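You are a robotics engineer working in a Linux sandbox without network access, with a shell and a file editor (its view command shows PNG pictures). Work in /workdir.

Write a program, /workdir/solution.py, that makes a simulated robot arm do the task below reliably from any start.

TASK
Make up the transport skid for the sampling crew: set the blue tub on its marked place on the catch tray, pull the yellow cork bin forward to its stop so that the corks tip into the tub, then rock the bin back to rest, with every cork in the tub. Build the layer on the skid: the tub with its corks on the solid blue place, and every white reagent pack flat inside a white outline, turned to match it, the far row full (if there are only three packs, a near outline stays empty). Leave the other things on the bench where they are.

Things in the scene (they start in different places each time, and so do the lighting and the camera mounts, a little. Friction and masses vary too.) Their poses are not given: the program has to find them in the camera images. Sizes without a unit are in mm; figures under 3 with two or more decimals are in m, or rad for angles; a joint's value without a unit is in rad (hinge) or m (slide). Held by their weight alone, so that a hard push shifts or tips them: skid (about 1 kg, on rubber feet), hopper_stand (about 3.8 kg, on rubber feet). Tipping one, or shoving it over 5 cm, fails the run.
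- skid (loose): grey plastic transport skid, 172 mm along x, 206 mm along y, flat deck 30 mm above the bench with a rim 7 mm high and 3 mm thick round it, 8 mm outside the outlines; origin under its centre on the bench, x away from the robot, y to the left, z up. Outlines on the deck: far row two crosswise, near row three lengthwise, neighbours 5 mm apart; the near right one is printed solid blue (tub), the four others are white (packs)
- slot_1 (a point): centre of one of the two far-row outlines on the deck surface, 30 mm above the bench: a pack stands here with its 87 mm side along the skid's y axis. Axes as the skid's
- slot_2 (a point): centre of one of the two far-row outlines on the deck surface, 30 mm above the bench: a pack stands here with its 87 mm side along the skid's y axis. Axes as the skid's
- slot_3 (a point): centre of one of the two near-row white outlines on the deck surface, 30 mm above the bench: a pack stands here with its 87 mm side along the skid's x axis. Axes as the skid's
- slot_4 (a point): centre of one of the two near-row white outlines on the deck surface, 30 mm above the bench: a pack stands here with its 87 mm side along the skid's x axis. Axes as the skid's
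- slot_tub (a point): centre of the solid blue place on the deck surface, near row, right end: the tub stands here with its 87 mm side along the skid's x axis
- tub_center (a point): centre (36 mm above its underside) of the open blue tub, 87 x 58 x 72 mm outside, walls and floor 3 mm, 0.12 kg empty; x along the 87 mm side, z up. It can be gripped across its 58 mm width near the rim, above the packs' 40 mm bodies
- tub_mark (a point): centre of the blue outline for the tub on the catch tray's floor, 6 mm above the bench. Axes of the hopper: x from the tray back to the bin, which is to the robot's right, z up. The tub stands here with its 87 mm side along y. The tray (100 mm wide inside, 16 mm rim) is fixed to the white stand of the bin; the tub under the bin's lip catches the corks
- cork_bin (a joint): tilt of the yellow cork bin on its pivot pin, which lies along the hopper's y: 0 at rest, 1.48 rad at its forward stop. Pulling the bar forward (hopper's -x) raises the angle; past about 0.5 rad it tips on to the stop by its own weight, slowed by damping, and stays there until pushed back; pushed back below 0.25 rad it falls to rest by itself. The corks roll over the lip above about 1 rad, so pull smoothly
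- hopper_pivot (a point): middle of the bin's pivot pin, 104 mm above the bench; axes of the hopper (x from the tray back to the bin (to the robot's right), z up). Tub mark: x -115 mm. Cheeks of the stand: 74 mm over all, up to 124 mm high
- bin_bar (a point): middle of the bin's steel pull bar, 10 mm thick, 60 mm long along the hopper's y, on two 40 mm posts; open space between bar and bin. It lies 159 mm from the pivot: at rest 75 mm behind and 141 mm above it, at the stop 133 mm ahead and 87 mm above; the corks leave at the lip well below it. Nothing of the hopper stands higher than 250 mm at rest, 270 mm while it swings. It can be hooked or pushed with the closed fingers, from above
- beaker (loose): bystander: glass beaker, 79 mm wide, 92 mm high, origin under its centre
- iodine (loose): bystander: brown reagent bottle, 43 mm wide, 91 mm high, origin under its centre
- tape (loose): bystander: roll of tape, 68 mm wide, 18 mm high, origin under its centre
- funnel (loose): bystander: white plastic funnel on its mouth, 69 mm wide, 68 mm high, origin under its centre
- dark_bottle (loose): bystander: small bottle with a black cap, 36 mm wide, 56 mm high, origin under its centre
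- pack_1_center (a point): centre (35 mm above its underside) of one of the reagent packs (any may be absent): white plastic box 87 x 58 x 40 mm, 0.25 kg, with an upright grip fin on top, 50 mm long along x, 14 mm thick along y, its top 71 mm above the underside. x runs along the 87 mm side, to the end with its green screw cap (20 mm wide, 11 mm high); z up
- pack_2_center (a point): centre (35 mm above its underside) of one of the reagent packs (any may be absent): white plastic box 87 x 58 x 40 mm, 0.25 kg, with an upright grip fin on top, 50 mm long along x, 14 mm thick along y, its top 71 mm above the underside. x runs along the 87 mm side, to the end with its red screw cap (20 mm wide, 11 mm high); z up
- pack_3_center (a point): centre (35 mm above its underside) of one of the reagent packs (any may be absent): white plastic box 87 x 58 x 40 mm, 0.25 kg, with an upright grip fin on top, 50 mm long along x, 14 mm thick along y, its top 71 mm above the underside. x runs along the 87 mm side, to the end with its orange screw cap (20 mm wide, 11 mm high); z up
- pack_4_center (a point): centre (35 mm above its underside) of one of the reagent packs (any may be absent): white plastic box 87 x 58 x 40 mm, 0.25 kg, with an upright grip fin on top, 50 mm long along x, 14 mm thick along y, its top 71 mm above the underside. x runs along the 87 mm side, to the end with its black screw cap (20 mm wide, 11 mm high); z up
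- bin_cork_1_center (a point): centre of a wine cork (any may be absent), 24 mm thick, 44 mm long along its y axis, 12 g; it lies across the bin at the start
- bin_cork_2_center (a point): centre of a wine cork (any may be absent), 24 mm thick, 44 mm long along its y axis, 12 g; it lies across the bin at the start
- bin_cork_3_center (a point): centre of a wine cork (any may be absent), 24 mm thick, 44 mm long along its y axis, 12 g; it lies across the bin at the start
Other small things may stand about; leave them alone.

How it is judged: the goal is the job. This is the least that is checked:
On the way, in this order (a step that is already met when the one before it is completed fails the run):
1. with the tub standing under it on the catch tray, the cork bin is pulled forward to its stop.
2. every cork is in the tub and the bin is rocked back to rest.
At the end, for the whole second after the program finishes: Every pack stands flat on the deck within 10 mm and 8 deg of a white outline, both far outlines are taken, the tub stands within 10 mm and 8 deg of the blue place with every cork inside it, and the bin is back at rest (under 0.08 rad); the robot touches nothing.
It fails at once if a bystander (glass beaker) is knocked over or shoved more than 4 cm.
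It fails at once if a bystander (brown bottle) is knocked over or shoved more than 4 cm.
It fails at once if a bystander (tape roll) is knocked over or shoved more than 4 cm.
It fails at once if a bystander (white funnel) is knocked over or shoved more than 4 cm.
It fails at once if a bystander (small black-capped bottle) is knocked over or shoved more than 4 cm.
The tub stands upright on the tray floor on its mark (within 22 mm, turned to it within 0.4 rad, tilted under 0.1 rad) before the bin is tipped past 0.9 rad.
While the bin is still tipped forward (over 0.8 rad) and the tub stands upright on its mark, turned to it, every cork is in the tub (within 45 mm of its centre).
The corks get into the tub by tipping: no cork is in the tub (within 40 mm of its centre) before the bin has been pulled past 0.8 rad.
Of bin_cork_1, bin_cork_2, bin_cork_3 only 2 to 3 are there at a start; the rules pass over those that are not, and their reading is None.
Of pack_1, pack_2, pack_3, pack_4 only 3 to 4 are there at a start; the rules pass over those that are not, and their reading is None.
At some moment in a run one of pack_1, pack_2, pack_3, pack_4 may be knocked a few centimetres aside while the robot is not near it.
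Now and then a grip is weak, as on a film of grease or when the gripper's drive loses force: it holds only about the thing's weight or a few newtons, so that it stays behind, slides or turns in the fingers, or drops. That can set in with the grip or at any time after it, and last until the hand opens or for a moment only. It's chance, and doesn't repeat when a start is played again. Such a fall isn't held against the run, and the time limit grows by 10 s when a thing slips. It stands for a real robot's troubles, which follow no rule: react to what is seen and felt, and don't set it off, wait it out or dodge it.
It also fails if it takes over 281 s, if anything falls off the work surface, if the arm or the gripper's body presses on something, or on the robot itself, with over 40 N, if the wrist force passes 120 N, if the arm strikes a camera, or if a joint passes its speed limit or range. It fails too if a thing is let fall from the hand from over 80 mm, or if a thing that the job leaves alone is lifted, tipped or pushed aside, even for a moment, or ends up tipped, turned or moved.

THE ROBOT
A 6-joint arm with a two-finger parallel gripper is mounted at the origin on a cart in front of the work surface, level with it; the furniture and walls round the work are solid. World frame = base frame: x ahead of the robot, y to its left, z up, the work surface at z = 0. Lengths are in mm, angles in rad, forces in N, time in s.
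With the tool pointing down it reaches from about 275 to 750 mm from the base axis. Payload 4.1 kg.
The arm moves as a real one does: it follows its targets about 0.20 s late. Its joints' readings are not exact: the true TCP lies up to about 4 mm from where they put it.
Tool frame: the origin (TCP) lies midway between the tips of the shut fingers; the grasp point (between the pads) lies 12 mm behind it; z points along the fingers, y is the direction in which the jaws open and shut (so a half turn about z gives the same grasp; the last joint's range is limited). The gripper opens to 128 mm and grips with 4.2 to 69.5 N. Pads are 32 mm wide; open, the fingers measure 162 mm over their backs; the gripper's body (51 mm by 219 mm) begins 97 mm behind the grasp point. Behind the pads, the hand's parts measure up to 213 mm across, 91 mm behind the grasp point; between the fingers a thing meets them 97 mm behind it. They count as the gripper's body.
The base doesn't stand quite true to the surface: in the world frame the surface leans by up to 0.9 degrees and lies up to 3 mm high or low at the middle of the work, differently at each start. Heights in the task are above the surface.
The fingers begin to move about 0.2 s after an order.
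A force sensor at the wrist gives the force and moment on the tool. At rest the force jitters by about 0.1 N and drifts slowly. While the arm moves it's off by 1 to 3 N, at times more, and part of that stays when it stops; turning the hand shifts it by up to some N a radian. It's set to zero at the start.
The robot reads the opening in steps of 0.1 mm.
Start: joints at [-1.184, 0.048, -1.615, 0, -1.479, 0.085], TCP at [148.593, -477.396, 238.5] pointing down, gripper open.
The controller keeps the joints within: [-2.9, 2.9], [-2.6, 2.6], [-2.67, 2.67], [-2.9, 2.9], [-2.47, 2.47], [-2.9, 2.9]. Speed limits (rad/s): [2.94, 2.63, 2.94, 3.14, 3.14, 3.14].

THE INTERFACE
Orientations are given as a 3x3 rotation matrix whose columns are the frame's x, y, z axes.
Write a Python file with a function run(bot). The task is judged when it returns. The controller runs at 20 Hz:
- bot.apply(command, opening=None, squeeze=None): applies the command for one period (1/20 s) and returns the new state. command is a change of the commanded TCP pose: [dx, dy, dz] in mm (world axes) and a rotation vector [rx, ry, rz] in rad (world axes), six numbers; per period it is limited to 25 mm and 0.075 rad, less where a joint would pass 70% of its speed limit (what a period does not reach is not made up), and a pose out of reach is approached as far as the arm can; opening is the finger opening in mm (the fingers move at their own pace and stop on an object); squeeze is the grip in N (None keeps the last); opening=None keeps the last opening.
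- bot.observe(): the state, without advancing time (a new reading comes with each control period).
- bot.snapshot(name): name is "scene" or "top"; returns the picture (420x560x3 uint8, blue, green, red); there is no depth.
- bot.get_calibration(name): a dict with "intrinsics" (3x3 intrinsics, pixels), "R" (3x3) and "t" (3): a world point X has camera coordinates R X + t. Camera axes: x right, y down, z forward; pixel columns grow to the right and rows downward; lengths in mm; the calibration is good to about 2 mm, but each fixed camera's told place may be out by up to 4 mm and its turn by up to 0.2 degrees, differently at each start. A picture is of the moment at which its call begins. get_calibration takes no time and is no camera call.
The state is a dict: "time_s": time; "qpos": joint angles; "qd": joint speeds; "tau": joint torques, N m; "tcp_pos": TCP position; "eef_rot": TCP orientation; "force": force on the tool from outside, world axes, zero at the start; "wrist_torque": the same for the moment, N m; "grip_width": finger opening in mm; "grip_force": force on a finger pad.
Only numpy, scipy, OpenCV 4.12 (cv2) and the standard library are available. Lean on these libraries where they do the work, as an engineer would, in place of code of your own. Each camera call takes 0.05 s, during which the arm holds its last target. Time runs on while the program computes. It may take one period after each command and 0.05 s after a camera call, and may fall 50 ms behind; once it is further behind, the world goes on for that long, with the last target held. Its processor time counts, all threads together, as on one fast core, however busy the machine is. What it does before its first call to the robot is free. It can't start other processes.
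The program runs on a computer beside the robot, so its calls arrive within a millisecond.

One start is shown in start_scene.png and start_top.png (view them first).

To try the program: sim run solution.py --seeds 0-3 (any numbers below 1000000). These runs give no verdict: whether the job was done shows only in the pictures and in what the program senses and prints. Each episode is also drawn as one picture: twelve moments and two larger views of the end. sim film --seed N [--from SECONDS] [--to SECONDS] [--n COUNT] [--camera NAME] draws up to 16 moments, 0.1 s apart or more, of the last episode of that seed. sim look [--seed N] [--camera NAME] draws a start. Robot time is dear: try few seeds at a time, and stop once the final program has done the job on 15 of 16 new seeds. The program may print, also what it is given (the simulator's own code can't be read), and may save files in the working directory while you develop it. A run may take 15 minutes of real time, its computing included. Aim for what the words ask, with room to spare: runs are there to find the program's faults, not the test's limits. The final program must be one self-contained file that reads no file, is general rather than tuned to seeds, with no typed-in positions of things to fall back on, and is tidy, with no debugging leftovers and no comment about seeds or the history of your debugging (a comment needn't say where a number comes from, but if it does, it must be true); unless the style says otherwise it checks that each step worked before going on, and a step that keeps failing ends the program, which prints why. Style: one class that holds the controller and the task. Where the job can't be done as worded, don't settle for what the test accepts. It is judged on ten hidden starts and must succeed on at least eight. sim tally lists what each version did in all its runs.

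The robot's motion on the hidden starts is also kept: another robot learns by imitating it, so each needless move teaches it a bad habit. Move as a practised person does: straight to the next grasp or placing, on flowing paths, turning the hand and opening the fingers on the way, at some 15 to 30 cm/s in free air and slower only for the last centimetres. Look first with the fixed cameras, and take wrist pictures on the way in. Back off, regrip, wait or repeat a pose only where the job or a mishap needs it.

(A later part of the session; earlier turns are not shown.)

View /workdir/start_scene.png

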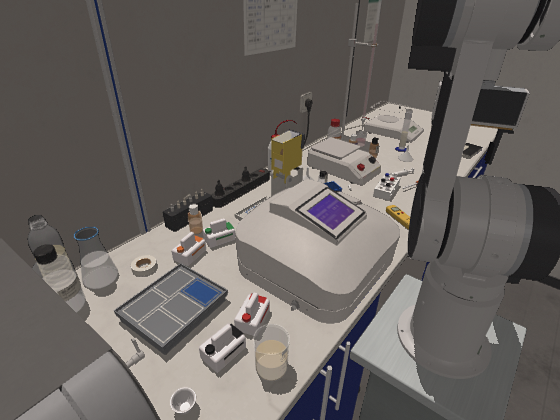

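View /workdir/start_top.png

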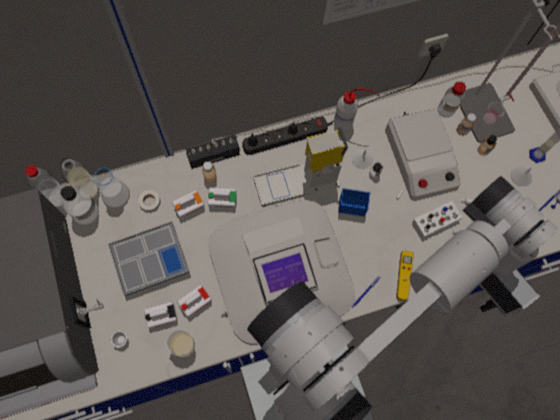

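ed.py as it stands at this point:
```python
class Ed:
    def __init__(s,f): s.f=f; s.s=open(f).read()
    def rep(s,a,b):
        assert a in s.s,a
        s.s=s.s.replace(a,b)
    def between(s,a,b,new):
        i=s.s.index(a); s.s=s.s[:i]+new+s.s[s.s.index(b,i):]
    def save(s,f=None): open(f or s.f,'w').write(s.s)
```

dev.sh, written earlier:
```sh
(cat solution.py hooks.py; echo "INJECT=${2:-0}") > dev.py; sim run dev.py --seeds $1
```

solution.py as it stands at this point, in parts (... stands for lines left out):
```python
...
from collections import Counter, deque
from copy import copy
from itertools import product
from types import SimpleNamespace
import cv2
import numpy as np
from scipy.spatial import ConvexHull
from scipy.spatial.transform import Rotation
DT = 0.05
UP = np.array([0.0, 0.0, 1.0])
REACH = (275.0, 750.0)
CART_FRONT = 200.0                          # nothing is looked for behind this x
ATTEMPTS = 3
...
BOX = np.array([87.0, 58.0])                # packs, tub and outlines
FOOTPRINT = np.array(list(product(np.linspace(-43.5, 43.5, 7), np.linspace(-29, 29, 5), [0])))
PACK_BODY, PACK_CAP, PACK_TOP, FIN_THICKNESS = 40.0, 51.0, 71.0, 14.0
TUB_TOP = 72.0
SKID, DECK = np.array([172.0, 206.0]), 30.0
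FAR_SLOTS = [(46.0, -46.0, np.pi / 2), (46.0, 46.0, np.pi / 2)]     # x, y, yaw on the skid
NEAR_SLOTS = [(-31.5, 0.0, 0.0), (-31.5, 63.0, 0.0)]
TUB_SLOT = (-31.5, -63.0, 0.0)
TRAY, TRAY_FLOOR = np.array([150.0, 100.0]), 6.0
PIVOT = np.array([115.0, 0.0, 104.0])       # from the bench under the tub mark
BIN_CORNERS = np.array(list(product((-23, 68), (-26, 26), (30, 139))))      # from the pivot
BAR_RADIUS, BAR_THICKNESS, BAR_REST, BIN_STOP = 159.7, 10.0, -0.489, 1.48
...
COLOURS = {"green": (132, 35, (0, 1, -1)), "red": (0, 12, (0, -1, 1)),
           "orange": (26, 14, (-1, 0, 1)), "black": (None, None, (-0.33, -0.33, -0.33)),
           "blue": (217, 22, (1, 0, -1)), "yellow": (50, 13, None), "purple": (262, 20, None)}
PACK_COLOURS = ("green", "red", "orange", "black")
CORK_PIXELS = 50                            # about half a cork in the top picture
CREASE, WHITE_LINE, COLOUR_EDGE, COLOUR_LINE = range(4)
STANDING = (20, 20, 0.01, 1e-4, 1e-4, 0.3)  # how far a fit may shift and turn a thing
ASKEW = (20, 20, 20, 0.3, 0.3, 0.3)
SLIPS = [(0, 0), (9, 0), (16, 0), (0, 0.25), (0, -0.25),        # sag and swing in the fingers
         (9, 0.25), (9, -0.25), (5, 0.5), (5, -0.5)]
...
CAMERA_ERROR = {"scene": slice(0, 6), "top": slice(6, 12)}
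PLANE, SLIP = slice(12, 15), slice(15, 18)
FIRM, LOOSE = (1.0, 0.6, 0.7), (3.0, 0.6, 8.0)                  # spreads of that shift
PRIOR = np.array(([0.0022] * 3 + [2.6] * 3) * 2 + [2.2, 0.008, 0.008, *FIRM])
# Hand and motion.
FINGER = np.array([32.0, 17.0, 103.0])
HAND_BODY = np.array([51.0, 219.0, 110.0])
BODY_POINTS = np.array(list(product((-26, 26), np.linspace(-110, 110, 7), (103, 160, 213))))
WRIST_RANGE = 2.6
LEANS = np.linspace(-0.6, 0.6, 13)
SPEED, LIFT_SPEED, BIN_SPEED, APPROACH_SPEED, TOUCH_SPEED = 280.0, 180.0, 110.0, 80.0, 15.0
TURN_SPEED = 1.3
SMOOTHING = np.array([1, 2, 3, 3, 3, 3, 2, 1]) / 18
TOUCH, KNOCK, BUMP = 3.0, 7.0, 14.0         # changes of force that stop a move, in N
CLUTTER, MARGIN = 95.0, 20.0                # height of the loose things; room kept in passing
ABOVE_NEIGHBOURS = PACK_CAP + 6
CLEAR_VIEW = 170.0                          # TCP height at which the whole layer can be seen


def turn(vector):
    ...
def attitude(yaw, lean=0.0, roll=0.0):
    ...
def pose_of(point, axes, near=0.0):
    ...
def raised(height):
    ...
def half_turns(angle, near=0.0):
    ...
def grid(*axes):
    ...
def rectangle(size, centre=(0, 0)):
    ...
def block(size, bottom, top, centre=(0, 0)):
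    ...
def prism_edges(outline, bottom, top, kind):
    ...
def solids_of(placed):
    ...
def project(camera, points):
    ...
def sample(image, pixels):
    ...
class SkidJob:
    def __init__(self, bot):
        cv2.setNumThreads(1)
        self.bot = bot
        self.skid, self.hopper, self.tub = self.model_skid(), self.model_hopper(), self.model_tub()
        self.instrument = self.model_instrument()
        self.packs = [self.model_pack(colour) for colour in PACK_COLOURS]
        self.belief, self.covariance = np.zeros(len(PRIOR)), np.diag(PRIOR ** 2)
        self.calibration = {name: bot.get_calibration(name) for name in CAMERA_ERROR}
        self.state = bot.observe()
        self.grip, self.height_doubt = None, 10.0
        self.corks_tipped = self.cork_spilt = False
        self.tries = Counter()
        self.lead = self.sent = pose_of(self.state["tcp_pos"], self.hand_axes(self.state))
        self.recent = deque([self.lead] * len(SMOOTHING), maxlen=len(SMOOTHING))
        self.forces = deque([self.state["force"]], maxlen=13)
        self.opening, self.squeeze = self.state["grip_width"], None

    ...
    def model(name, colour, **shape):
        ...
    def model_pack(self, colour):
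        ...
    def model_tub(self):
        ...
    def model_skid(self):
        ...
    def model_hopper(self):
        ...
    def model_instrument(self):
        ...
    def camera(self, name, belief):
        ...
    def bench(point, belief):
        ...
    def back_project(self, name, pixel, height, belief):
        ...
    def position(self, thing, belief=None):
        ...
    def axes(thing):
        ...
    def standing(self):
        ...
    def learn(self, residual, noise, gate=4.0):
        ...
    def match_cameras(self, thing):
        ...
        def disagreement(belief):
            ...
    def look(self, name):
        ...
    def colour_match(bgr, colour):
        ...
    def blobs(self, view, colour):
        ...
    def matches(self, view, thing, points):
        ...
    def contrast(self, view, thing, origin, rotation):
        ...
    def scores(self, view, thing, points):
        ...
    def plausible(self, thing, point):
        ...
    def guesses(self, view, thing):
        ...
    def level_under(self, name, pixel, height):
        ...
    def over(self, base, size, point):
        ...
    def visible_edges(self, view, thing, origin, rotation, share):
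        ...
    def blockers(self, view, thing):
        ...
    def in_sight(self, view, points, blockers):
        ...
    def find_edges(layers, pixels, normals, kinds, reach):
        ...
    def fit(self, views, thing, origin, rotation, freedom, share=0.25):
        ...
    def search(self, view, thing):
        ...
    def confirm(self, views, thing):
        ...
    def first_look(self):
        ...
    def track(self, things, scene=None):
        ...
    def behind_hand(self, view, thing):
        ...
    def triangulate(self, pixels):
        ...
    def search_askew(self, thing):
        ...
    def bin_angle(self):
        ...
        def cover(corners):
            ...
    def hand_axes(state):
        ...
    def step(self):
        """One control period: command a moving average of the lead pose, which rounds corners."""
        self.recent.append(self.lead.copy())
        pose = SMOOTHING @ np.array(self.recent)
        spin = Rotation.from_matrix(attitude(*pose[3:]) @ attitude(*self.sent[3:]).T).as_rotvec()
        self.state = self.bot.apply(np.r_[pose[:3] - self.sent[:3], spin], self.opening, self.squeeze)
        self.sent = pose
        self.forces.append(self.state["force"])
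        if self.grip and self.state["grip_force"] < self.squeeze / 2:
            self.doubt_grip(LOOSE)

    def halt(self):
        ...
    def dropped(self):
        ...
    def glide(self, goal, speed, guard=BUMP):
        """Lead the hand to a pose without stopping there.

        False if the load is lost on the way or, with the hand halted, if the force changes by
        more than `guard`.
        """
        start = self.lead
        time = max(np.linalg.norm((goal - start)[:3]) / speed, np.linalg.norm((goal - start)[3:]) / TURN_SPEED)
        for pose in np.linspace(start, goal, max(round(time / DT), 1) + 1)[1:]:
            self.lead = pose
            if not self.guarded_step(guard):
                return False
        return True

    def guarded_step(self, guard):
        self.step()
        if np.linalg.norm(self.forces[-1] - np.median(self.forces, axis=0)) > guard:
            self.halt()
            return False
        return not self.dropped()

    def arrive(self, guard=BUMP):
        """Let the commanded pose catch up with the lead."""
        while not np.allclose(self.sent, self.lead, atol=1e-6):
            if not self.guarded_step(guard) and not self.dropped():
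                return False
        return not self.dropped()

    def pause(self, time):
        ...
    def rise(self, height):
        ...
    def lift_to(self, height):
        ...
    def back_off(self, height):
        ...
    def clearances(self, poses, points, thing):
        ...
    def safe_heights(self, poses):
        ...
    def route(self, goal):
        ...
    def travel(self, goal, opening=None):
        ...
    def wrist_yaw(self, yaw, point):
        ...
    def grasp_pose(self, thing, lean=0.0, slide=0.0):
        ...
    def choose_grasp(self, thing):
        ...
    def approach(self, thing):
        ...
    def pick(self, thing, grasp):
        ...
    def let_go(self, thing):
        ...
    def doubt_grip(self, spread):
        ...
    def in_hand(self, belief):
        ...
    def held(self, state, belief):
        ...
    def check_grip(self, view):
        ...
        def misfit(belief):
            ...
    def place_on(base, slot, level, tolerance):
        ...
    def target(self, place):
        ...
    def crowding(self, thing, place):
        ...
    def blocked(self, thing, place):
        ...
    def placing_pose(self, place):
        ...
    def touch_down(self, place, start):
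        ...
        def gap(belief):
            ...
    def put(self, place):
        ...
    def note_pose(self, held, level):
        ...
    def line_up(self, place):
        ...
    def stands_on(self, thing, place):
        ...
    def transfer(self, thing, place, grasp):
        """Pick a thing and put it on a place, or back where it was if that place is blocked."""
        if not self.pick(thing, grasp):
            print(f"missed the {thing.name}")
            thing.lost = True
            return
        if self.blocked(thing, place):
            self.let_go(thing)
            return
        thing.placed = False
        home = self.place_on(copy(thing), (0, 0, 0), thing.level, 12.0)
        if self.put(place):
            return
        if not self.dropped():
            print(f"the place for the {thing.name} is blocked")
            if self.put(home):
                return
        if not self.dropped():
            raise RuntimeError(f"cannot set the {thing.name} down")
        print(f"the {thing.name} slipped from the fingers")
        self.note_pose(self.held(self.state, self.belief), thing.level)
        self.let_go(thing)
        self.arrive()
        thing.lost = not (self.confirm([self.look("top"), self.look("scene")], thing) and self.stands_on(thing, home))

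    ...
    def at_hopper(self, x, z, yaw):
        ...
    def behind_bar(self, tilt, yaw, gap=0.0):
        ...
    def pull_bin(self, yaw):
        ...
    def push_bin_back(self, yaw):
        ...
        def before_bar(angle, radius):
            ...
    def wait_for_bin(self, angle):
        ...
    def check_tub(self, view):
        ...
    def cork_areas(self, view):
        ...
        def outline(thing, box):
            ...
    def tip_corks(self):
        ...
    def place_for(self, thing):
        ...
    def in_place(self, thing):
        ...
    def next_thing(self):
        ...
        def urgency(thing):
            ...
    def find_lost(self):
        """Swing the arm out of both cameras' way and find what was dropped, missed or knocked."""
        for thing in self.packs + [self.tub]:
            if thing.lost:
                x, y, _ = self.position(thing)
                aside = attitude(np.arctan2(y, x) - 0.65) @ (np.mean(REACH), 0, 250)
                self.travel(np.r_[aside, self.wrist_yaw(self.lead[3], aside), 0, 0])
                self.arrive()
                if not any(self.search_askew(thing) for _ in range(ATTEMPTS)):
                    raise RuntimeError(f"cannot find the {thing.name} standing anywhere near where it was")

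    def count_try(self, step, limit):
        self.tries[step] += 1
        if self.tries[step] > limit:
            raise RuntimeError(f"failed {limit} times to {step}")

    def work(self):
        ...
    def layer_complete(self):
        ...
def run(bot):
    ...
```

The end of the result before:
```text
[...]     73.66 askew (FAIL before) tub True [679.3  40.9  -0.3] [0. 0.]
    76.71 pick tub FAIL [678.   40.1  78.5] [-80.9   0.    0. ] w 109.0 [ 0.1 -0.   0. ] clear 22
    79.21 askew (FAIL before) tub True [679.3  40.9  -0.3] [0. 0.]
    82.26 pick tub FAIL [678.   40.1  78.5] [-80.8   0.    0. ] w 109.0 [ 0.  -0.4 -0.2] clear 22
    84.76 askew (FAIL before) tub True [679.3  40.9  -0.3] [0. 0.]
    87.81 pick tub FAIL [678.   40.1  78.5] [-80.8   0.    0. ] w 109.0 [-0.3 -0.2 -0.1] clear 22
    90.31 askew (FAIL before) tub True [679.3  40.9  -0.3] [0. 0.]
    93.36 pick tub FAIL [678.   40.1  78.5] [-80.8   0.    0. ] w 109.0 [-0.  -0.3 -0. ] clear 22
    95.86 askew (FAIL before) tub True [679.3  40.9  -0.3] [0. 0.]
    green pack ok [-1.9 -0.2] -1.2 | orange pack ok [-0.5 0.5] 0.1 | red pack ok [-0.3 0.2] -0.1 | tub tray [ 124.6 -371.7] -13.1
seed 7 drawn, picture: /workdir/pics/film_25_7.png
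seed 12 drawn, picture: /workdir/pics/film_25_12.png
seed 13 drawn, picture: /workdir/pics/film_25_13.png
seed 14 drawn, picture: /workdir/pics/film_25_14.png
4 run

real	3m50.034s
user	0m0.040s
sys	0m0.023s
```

```bash
cd /workdir; sim film --seed 7 --from 50.8 --to 51.7 --n 9 --camera scene; cat > t6.py <<'E'
import pickle,sys,cv2,numpy as np
R=[]
for k,(x,y),(u,v) in (('123043',(105,240),(80,190)),('143256',(150,190),(150,150)),('148448',(165,180),(160,130))):
    L,S,V,C=pickle.load(open('logs/%s.pkl'%k,'rb'))
    g=lambda cam,t:min((v for v in V if v[0]==cam),key=lambda v:abs(v[1]['time_s']-t))[2]
    z=lambda im,x,y,w:cv2.resize(im[y:y+w,x:x+w],(540,540),interpolation=cv2.INTER_CUBIC)
    R.append(np.vstack([z(g('scene',999),x,y,125),z(g('top',999),u,v,125)]))
cv2.imwrite('pics/m0.png',np.hstack(R))
np.set_printoptions(precision=1,suppress=True)
L,S,V,C=pickle.load(open('logs/123043.pkl','rb'))
for p,s in S:
    if 28.3<s['time_s']<29.4: print('%.2f'%s['time_s'],s['tcp_pos'],s['force'],'%.1f %.1f'%(s['grip_width'],s['grip_force']))
E
python3 t6.py; ls -t pics | head -3
```

View /workdir/pics/m0.png

```text
picture: /workdir/pics/part_0_7.png
28.35 [411.8 246.9  47.9] [ 0.1 -0.2  0.1] 36.0 0.0
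28.40 [411.8 246.9  46.7] [ 0.3  0.1 -0.1] 36.0 0.0
28.45 [411.8 246.9  46. ] [0.1 0.  0.3] 36.0 0.0
28.50 [411.9 247.   45.7] [-0.1  0.   0. ] 36.0 0.0
28.60 [412.3 247.3  45.7] [0.3 0.1 0.3] 22.9 0.0
28.65 [412.5 247.4  45.7] [ 5.9 -1.6  0.8] 13.8 46.1
28.70 [412.4 247.4  45.6] [ 0.5  0.9 -1. ] 13.9 45.0
28.75 [412.3 247.3  45.6] [-0.2  1.3  2.2] 13.9 45.0
28.80 [412.3 247.4  45.6] [0.2 0.9 1.9] 13.9 45.0
28.85 [412.3 247.4  45.6] [0.7 0.6 1.3] 13.9 25.3
28.90 [412.3 247.3  45.6] [0.6 0.6 0.3] 14.0 5.7
28.95 [411.9 247.1  45.7] [ 0.7  0.2 -0.4] 14.1 4.2
29.00 [411.2 246.5  46.2] [ 1.2 -0.3 -0.6] 14.2 4.1
29.05 [410.7 246.1  47.7] [ 0.7 -0.4 -0.6] 14.3 4.1
29.10 [410.4 246.   50.5] [ 0.9 -0.  -1. ] 14.2 4.1
29.15 [410.4 246.   54.7] [-0.2 -0.1 -0.6] 14.2 4.1
29.20 [410.6 246.1  60.4] [-0.2 -0.9 -0.7] 14.0 4.1
29.25 [410.9 246.4  67.3] [-0.3  0.5 -1.1] 13.9 4.1
29.30 [411.5 246.7  75.1] [ 1.2 -0.   0. ] 7.1 0.0
29.35 [412.  247.1  83.6] [0.6 0.6 0.2] 2.4 0.0
m0.png
part_0_7.png
film_25_14.png
```

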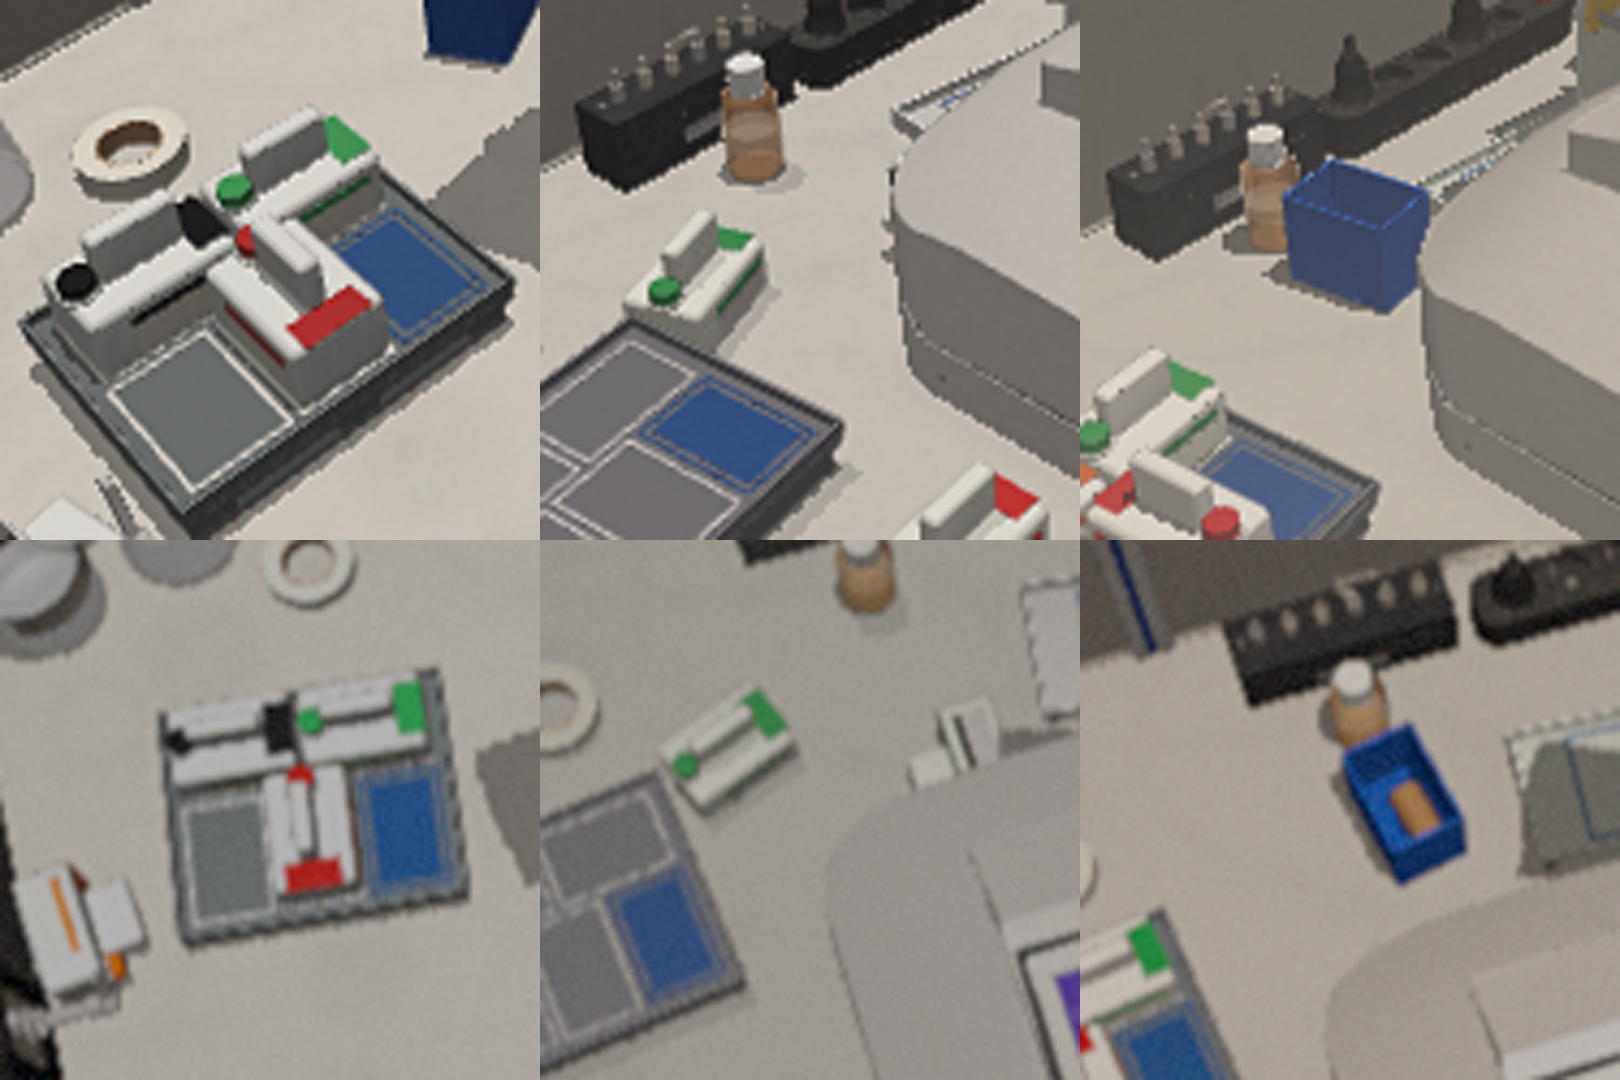

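View /workdir/pics/part_0_7.png

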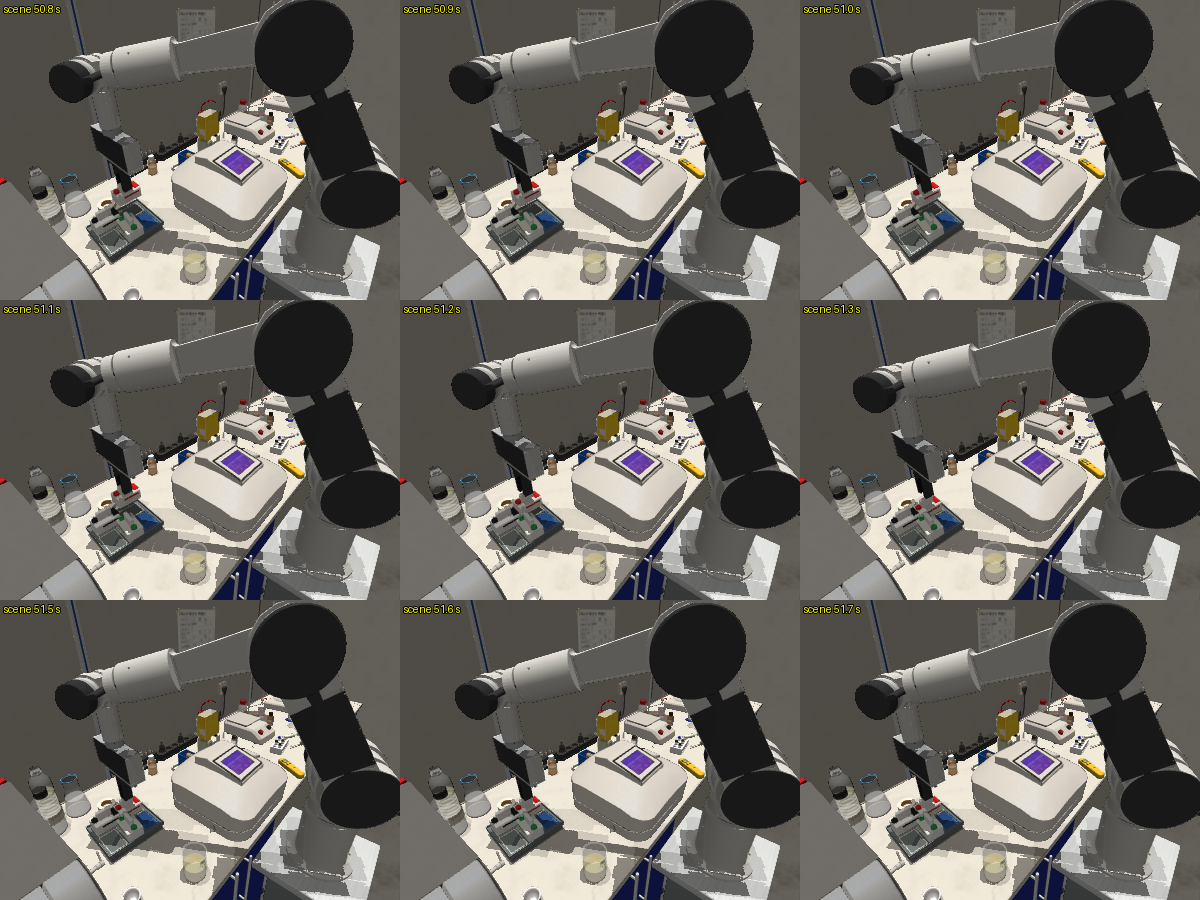

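```bash
cd /workdir; python3 - <<'E'
from ed import Ed
e=Ed('solution.py')
e.rep('''        pose = SMOOTHING @ np.array(self.recent)
''','''        move = SMOOTHING @ np.array(self.recent) - self.sent
        pose = self.sent + move / max(1.0, np.linalg.norm(move[:3]) / LONGEST_STEP)
''')
e.rep("TURN_SPEED = 1.3\n","TURN_SPEED, LONGEST_STEP = 1.3, 20.0\n")
e.rep('''    def guarded_step(self, guard):
        self.step()
''','''    def guarded_step(self, guard):
        self.step()
        if self.dropped():      # it may lie right under the fingers, so go no lower
            for pose in (self.lead, *self.recent):
                pose[2] = max(pose[2], self.state["tcp_pos"][2] + 5)
            return False
''')
e.rep('''            self.halt()
            return False
        return not self.dropped()
''','''            self.halt()
            return False
        return True
''')
e.rep('''            if not self.guarded_step(guard) and not self.dropped():
                return False
        return not self.dropped()
''','''            if not self.guarded_step(guard):
                return False
        return True
''')
e.rep('''        self.lead = self.sent = pose_of(self.state["tcp_pos"], self.hand_axes(self.state))
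''','''        self.sent = pose_of(self.state["tcp_pos"], self.hand_axes(self.state))
        self.lead = self.sent.copy()
''')
e.rep('''            print(f"missed the {thing.name}")
''','''            self.count_try(f"get the fingers round the {thing.name}", ATTEMPTS - 1)
''')
e.rep('f"failed {limit} times to {step}"','f"cannot {step}, even after trying again"')
e.rep("cannot find the {thing.name} standing anywhere near where it was","cannot see the {thing.name} upright; it may have fallen over")
e.save()
E
python3 - <<'E'
import pickle,numpy as np,cv2
L,S,V,C=pickle.load(open('/workdir/logs/148176.pkl','rb'))
t=np.array([s['time_s'] for p,s in S]);P=np.array([s['tcp_pos'] for p,s in S]);v=np.linalg.norm(np.diff(P,axis=0),axis=1)/np.diff(t)
im=np.full((1000,1800,3),255,'uint8')
cv2.polylines(im,[np.c_[t[1:]*30,450-v].astype('int32')],0,(0,0,255));cv2.polylines(im,[np.c_[t*30,450-P[:,2]].astype('int32')],0,(255,0,0))
for h in (0,100,200,300): cv2.line(im,(0,450-h),(1800,450-h),(200,200,200))
cv2.polylines(im,[np.c_[450-P[:,1],1150-P[:,0]*.9].astype('int32')],0,(0,0,0));cv2.polylines(im,[np.c_[1300-P[:,1],950-P[:,2]].astype('int32')],0,(0,100,0))
cv2.imwrite('/workdir/pics/m0.png',im)
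E
time sh dev.sh 100-103
```

View /workdir/pics/m0.png

```text
seed 100: ran (61.38 s, 1.23 s of it while the program computed)
  peaks (forces smoothed over 0.04 s; joint_speed as a share of its limit): {'wrist_N': 27.26, 'joint_speed': 0.54}
  printed:
    the red pack slipped from the fingers
    the tub slipped from the fingers
    corks 53 0
    log 133654 touches 6 packs 3
    13.08 put FAIL
    21.93   on black pack FAIL [7.5 3.1] -1.5
    35.48 put FAIL
    black pack ok [-0.2 -0.9] 0.4 | red pack ok [0.5 0.1] -0.9 | orange pack ok [-0.6 -0.4] -0.0 | tub ok [ 0.1 -0.5] 0.1
seed 101: ran (58.86 s, 1.81 s of it while the program computed)
  peaks (forces smoothed over 0.04 s; joint_speed as a share of its limit): {'wrist_N': 27.4, 'joint_speed': 0.46}
  printed:
    corks 72 0
    log 138908 touches 6 packs 3
    32.92   on red pack FAIL [-9.  -5.7] -2.3
    orange pack ok [ 0.3 -0.4] 0.0 | black pack ok [-1.2 -0.4] 1.3 | red pack ok [-0.2 0.2] -0.2 | tub ok [-0. -1.5] -1.0
seed 102: ran (57.63 s, 1.48 s of it while the program computed)
  peaks (forces smoothed over 0.04 s; joint_speed as a share of its limit): {'wrist_N': 27.55, 'joint_speed': 0.47}
  printed:
    corks 127 0
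    log 162418 touches 6 packs 4
    1.19   choice (np.float64(0.09999999999999998), np.float64(0.0), 36.0)
    black pack ok [ 1.5 -2. ] 1.7 | green pack ok [ 0.7 -1.4] -1.2 | red pack ok [-0.7 -0.6] -0.1 | orange pack ok [ 1.4 -0.7] 0.1 | tub ok [ 0.5 -1.4] -0.8
seed 103: ran (69.66 s, 1.86 s of it while the program computed)
  peaks (forces smoothed over 0.04 s; joint_speed as a share of its limit): {'wrist_N': 28.35, 'joint_speed': 0.48}
  printed:
    corks 143 0
    log 136356 touches 9 packs 3
    27.19   on orange pack FAIL [ 3.6 -8.9] -1.0
    13.14   on green pack FAIL [-5.5  1.9] -0.5
    green pack ok [-0.1 -1. ] -2.0 | orange pack ok [-0.7 -0.3] -0.1 | black pack ok [-0.4 -0.4] -0.6 | tub ok [ 0.6 -0.4] -1.3
seed 100 drawn, picture: /workdir/pics/film_29_100.png
seed 101 drawn, picture: /workdir/pics/film_29_101.png
seed 102 drawn, picture: /workdir/pics/film_29_102.png
seed 103 drawn, picture: /workdir/pics/film_29_103.png
4 run

real	4m40.034s
user	0m0.035s
sys	0m0.021s
```

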